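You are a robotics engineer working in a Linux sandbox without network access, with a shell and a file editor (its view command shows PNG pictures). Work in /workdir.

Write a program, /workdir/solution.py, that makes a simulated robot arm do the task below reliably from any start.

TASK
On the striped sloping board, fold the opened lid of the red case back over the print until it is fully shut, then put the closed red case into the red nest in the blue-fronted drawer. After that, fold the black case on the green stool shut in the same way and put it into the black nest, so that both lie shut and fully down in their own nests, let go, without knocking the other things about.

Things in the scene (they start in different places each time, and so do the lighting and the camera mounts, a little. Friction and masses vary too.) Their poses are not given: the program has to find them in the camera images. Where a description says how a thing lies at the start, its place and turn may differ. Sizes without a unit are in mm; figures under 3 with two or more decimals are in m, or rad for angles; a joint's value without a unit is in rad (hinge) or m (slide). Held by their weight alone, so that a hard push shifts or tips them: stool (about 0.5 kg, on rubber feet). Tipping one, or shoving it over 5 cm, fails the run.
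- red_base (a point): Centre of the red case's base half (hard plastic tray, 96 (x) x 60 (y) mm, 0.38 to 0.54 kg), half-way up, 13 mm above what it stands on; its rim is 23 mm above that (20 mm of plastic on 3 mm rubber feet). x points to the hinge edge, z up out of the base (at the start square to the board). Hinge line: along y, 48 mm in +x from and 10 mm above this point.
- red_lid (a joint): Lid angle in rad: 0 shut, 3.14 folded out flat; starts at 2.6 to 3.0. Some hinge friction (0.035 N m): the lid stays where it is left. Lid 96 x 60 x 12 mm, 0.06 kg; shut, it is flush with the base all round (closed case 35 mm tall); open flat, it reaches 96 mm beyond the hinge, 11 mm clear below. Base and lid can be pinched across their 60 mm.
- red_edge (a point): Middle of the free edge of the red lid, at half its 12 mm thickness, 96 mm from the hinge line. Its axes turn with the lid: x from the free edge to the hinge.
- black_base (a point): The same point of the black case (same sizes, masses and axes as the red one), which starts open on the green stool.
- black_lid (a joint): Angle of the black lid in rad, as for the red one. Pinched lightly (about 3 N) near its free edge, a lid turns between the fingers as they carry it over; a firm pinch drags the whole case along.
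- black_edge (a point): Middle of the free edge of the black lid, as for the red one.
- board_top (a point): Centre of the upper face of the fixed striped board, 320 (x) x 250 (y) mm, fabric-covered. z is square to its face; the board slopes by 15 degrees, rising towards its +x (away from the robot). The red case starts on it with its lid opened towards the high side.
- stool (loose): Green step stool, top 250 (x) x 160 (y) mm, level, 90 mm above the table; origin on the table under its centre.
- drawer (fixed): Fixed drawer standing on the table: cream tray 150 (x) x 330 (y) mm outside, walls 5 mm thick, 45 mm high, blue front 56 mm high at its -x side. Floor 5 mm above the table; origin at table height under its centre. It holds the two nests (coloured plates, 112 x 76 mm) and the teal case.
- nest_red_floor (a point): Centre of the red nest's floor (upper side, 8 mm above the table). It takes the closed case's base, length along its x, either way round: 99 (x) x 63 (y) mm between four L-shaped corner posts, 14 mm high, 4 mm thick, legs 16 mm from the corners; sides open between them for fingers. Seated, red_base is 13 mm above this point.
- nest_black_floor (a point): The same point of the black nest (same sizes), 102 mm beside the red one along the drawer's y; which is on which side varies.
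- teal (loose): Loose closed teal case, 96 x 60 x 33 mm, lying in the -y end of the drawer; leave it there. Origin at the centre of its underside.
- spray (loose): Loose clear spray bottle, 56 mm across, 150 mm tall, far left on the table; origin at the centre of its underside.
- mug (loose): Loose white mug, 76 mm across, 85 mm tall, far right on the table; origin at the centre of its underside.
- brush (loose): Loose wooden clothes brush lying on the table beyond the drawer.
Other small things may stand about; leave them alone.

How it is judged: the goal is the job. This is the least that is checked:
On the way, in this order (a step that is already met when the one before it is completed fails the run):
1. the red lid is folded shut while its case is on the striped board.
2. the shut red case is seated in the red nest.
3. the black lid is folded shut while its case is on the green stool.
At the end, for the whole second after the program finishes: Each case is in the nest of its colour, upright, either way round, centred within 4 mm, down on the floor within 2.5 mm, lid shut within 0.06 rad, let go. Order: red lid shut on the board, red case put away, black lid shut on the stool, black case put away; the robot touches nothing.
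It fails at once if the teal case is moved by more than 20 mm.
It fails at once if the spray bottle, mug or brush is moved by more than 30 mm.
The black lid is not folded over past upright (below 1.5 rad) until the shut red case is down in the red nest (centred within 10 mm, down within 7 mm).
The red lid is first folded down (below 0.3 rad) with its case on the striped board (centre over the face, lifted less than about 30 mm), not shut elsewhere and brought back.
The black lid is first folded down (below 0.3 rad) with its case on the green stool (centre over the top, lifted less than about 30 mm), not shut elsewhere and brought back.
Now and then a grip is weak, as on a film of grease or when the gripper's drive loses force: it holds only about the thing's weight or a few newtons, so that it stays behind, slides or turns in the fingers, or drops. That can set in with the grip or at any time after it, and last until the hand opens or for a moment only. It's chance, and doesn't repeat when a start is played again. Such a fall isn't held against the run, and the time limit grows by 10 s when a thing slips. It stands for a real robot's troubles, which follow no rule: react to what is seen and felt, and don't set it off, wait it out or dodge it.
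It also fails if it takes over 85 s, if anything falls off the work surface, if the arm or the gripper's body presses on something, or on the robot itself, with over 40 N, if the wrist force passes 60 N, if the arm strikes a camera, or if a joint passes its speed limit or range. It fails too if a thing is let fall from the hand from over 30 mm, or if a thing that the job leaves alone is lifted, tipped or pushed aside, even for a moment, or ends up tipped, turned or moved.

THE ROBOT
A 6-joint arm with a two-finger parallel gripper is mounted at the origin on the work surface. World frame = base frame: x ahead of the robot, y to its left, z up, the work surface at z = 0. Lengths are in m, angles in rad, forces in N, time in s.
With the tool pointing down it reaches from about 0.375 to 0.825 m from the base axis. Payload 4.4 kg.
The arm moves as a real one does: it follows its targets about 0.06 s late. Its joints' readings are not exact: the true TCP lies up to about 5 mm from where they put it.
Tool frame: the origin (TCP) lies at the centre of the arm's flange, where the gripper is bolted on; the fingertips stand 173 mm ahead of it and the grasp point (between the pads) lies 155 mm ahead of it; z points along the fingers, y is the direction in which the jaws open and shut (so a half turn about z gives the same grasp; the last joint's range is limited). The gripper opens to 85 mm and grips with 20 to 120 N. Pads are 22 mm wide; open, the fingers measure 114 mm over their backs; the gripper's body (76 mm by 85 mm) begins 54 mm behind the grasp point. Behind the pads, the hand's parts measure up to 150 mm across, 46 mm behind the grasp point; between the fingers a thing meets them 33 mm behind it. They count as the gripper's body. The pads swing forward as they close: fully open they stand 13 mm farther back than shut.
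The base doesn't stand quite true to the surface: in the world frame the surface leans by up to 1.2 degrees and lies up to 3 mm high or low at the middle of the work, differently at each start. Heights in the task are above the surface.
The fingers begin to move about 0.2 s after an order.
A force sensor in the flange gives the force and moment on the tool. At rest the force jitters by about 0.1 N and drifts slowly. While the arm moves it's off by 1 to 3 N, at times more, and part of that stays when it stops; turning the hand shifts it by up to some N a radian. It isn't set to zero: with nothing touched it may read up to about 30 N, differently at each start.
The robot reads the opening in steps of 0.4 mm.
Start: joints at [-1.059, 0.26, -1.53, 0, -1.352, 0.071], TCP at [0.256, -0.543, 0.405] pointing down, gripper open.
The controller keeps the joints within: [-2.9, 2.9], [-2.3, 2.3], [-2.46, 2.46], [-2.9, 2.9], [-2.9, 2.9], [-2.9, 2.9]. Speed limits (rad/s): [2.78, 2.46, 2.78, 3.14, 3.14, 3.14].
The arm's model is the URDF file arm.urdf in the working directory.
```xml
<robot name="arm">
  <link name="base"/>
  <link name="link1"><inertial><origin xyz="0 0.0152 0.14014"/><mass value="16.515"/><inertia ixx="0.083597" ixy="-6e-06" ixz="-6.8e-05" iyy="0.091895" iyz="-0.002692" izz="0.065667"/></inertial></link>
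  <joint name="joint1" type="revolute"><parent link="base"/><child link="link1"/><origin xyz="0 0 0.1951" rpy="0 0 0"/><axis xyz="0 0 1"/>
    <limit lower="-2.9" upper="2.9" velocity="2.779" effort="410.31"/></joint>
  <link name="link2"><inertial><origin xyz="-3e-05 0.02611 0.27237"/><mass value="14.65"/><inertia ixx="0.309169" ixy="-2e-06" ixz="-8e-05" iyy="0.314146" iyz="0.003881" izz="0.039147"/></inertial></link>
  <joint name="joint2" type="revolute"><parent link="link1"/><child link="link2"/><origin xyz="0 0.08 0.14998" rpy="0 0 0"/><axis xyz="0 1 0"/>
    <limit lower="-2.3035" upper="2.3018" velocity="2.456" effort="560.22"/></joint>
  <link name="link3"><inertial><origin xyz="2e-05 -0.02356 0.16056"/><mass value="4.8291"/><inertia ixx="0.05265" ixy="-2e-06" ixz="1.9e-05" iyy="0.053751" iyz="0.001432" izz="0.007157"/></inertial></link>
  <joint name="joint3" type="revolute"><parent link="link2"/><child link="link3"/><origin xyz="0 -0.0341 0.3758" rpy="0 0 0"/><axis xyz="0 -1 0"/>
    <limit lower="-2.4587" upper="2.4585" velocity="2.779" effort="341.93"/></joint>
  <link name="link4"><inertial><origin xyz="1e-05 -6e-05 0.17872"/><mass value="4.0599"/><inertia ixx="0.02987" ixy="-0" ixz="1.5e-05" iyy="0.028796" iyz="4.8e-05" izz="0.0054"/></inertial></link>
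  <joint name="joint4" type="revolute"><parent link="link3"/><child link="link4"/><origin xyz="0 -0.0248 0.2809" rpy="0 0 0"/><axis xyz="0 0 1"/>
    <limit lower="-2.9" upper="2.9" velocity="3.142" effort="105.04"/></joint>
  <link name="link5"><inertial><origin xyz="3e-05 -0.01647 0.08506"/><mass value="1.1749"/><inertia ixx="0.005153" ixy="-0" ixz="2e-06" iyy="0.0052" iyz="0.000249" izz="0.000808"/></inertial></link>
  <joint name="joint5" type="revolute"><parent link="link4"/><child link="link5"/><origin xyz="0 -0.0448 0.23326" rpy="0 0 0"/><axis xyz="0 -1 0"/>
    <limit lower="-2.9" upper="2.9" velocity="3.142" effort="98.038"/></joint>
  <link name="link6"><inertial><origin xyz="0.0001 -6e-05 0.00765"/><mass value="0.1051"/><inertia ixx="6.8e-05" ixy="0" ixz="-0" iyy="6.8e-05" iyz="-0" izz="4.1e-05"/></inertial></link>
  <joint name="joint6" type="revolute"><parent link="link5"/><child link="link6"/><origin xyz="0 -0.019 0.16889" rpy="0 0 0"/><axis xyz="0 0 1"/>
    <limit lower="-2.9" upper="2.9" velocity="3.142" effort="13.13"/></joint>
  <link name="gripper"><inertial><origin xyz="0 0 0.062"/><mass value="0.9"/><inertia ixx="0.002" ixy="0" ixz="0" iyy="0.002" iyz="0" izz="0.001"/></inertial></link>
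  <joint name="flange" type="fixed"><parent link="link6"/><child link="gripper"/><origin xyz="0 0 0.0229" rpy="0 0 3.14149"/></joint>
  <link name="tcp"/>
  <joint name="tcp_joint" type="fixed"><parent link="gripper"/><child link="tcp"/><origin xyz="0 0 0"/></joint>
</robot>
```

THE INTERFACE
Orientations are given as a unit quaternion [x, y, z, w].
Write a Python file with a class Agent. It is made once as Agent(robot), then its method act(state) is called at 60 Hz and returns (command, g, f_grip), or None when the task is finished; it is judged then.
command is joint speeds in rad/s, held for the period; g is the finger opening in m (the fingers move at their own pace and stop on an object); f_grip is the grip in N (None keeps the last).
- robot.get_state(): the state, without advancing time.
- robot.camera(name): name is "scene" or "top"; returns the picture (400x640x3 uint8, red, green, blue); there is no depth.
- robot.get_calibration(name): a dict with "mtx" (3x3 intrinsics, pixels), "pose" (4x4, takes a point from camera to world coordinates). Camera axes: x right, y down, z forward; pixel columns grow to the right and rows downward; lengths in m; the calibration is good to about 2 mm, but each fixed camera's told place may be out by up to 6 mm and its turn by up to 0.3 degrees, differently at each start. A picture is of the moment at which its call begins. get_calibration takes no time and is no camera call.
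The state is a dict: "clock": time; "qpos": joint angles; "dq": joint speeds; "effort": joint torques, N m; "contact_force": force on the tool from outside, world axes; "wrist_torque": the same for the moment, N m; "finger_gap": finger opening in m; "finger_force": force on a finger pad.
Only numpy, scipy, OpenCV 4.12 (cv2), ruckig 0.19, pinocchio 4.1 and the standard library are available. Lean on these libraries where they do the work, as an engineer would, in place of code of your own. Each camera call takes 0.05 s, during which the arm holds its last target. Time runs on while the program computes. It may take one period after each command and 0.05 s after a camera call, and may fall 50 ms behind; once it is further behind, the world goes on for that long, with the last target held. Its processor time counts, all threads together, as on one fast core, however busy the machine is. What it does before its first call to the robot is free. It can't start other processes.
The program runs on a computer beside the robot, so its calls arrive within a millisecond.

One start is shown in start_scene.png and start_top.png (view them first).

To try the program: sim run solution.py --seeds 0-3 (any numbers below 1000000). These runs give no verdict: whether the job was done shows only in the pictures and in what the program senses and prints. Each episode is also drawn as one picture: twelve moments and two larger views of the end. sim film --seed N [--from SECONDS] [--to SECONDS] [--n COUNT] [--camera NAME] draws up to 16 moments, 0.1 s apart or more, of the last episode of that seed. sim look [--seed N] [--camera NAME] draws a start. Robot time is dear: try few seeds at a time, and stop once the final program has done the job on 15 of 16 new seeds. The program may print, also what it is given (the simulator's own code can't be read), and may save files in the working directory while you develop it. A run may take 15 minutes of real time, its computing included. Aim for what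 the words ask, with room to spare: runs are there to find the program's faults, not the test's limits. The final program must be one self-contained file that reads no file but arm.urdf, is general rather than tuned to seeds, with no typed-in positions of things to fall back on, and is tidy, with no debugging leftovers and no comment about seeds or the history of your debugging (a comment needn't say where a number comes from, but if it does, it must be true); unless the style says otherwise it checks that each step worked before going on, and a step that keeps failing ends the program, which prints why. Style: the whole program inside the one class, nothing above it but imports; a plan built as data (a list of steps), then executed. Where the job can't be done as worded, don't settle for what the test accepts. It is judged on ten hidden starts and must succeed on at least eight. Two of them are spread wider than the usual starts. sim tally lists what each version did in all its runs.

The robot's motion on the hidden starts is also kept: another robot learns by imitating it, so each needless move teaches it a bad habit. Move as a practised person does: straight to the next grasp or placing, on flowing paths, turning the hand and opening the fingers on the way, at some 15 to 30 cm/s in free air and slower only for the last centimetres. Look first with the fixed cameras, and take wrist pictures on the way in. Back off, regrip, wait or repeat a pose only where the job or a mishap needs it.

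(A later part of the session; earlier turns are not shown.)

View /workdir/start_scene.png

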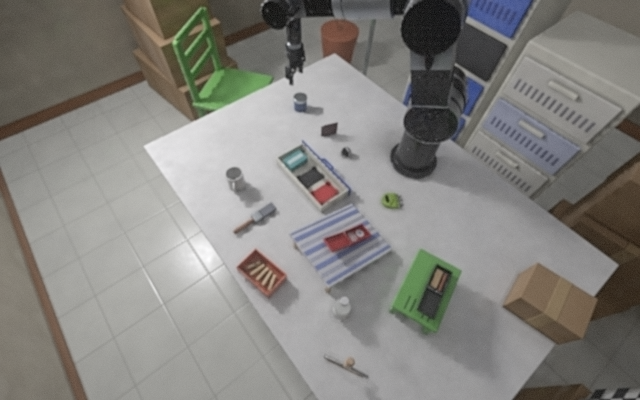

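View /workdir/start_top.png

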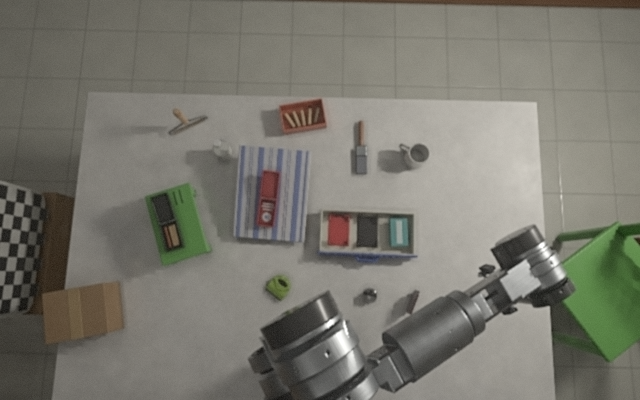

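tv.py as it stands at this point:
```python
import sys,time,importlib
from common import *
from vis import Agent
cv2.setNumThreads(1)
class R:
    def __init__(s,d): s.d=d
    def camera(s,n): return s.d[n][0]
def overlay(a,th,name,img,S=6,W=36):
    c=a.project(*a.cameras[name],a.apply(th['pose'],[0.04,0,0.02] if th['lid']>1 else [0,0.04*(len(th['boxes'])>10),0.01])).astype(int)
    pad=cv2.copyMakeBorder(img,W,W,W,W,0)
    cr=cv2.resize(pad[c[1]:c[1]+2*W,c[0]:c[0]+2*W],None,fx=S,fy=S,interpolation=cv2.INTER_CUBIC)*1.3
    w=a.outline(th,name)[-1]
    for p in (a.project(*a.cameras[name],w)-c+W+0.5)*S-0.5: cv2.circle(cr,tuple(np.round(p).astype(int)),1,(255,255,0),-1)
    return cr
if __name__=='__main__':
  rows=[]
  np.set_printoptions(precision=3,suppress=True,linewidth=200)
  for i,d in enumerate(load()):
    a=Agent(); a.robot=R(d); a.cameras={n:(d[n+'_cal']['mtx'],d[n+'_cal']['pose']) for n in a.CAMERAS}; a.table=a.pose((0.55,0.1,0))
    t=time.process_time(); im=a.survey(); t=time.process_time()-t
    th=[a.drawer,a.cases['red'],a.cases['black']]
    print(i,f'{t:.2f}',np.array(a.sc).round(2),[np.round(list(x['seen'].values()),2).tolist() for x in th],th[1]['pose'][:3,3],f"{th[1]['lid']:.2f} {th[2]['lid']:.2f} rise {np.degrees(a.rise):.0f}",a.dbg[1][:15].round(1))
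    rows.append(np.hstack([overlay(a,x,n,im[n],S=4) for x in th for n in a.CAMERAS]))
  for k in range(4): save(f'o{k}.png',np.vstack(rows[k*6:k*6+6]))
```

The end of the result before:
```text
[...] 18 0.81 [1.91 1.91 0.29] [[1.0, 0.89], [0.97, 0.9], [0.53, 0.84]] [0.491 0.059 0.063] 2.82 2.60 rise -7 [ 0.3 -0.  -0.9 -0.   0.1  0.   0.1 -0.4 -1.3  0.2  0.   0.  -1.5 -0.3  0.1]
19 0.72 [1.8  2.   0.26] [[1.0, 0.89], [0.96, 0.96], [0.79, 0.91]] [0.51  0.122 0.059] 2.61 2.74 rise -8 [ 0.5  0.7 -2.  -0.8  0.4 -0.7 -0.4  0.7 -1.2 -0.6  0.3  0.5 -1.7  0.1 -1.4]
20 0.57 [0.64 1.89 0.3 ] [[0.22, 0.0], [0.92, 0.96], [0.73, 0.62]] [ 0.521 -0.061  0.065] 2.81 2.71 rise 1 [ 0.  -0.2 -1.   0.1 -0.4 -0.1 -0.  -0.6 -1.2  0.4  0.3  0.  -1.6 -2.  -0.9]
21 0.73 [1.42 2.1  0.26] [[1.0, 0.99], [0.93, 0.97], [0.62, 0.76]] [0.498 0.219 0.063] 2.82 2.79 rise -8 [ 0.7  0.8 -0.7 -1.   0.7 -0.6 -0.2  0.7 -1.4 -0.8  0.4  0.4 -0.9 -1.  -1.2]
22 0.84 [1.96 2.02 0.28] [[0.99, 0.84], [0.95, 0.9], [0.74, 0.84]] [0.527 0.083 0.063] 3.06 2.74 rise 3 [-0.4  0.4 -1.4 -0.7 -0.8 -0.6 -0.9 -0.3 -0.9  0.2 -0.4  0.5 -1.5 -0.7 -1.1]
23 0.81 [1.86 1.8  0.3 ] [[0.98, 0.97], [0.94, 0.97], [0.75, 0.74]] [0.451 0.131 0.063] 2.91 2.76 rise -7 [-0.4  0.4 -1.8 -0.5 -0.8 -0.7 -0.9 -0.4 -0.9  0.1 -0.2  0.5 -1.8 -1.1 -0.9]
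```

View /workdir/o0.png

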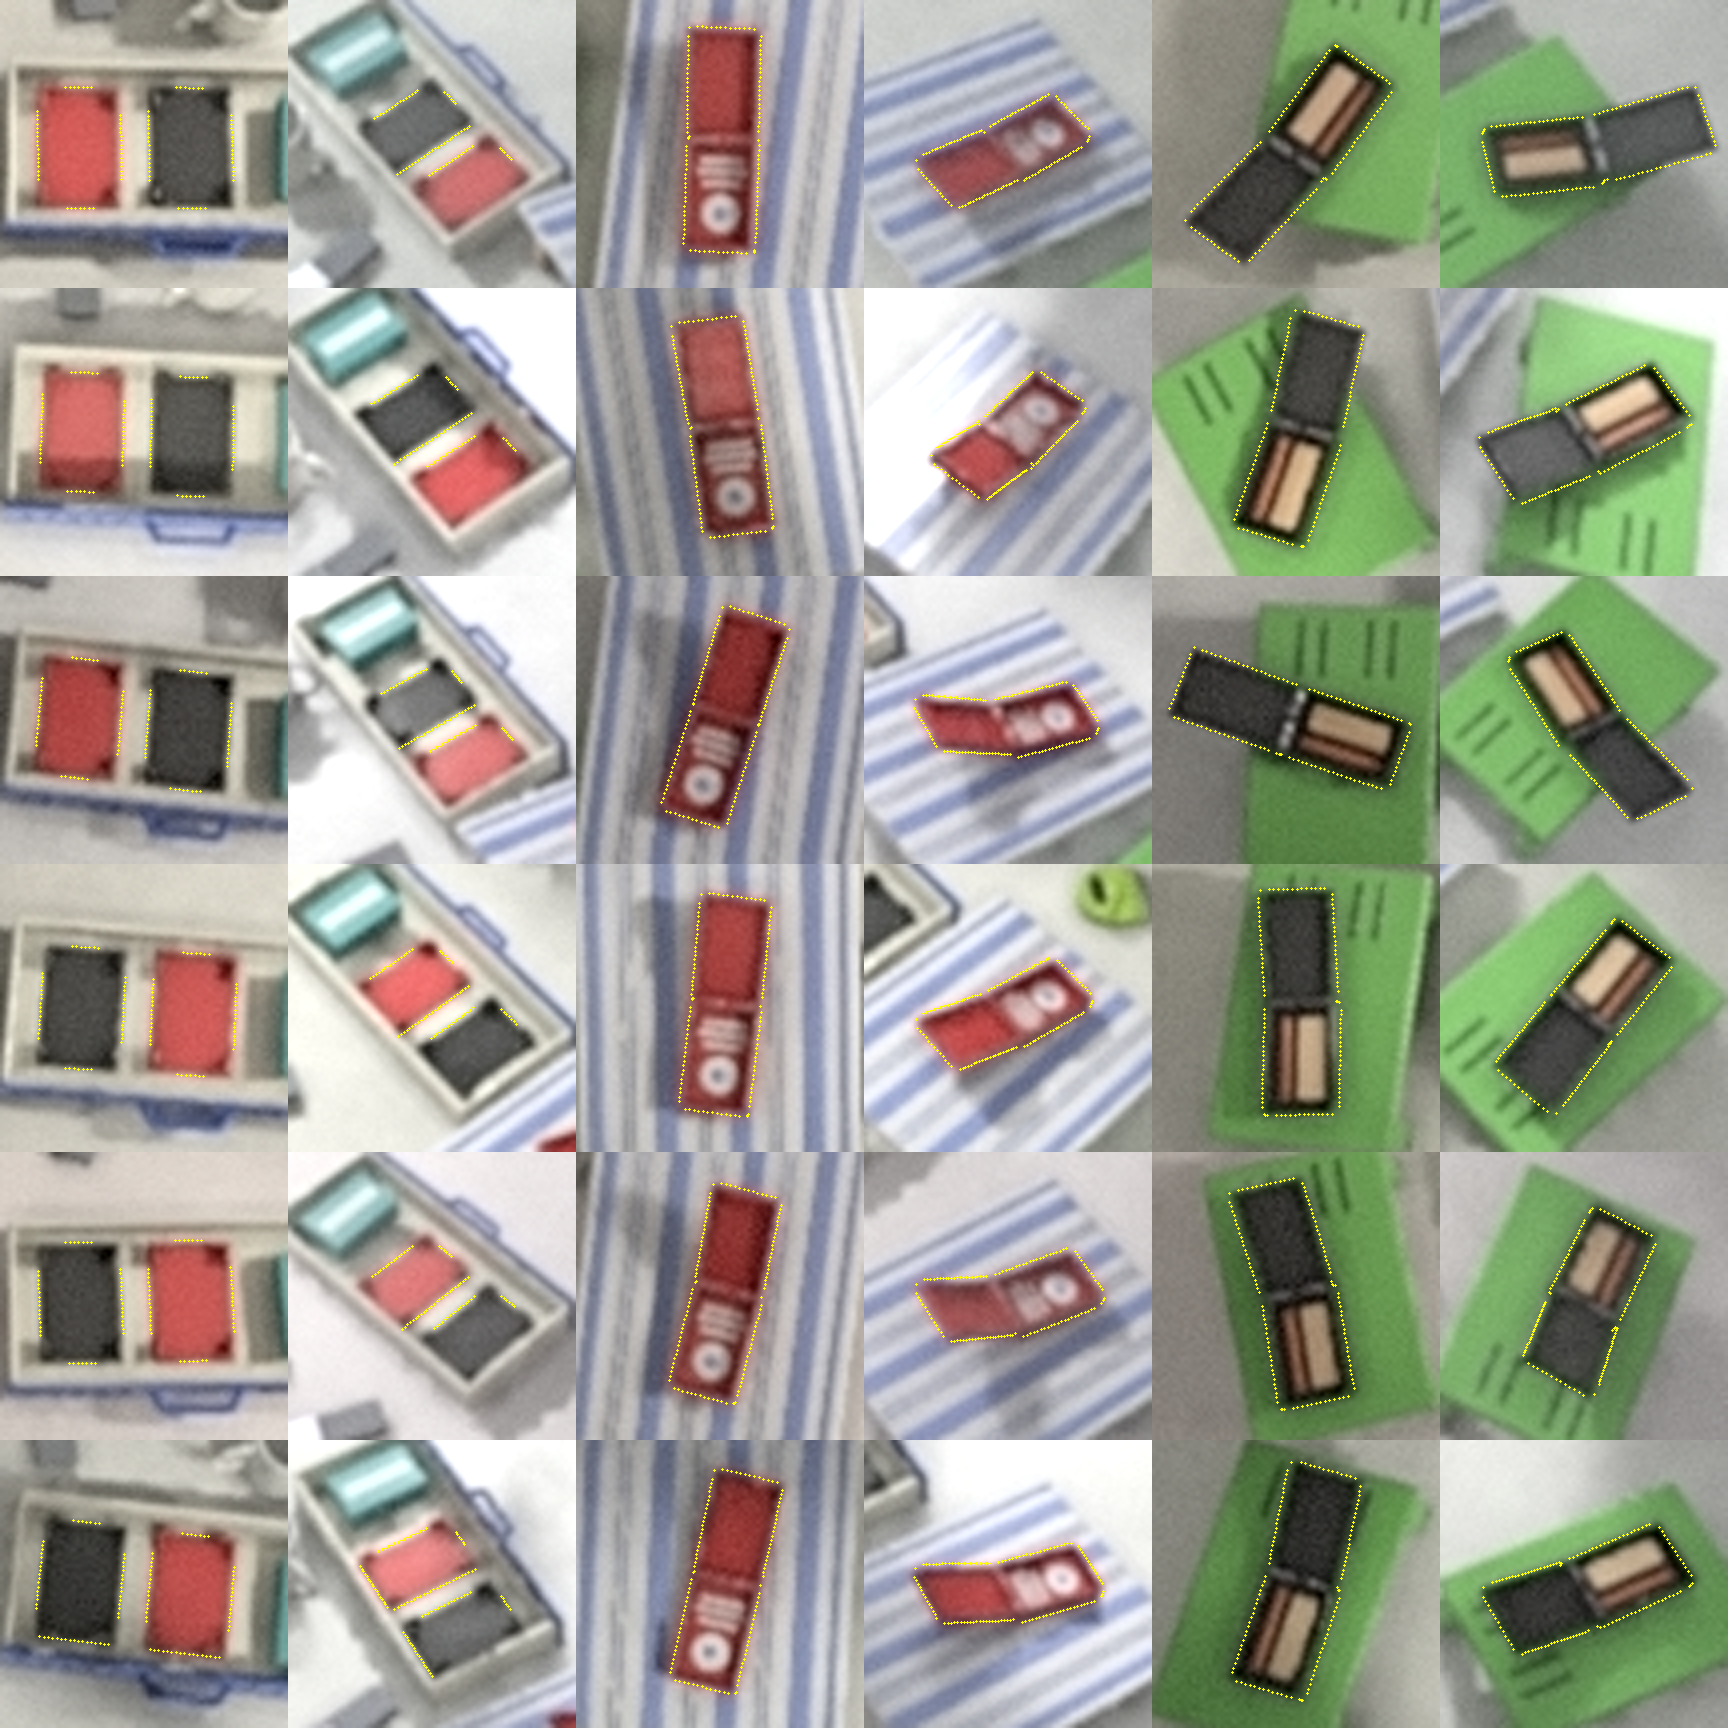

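```bash
cd /workdir; cat > t2.py <<'E'
from tv import *
D=load()
rows=[]
for i in (7,20,21,16):
    d=D[i]
    a=Agent(); a.robot=R(d); a.cameras={n:(d[n+'_cal']['mtx'],d[n+'_cal']['pose']) for n in a.CAMERAS}
    v=a.plan_view(d['top'][0].astype(np.float32),'top',0.008); m=a.colour_masks(v)
    o=np.zeros_like(v)+128
    for k,c in dict(tan=(220,180,100),red=(255,0,0),green=(0,255,0),blue=(0,0,255),teal=(0,255,255),black=(0,0,0)).items(): o[m[k]>0]=c
    rows.append(np.hstack([v,o,cv2.resize(d['scene'][0],(453,v.shape[0]))]))
save('t.png',np.vstack(rows))
# edge offsets vs gamma
for gam in (1,1.5,2.2):
  res={}
  for i in (0,1,2,3,4,5,6,8,9,10):
    d=D[i]
    a=Agent(); a.robot=R(d); a.cameras={n:(d[n+'_cal']['mtx'],d[n+'_cal']['pose']) for n in a.CAMERAS}; a.table=a.pose((0.55,0.1,0))
    a.survey()
    for k,th in dict(dr=a.drawer,red=a.cases['red'],bl=a.cases['black']).items():
      for n in a.CAMERAS:
        im=(d[n][0].astype(np.float32)/150)**gam*150
        (l,ol,nn,seen),_=a.find_edges(th,n,im,1.5)
        b,lf=a.frames(th); w=np.where(ol[:,None],a.apply(lf,l),a.apply(b,l))
        e=seen-(a.project(*a.cameras[n],w)*nn).sum(1)
        res.setdefault((k,n),[]).append((e.mean(),e.std()))
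  print(gam,{k:np.mean(v,0).round(2).tolist() for k,v in res.items()})
E
python3 t2.py
```

View /workdir/t.png

```text
1 {('dr', 'top'): [-0.24, 0.25], ('dr', 'scene'): [-0.33, 0.33], ('red', 'top'): [0.07, 0.32], ('red', 'scene'): [-0.14, 0.35], ('bl', 'top'): [-0.55, 0.5], ('bl', 'scene'): [-0.38, 0.44]}
1.5 {('dr', 'top'): [0.07, 0.4], ('dr', 'scene'): [0.02, 0.49], ('red', 'top'): [0.48, 0.4], ('red', 'scene'): [0.24, 0.56], ('bl', 'top'): [-0.34, 0.55], ('bl', 'scene'): [-0.18, 0.47]}
2.2 {('dr', 'top'): [0.46, 0.71], ('dr', 'scene'): [0.4, 0.68], ('red', 'top'): [0.72, 0.52], ('red', 'scene'): [0.52, 0.79], ('bl', 'top'): [-0.05, 0.59], ('bl', 'scene'): [0.07, 0.5]}
```

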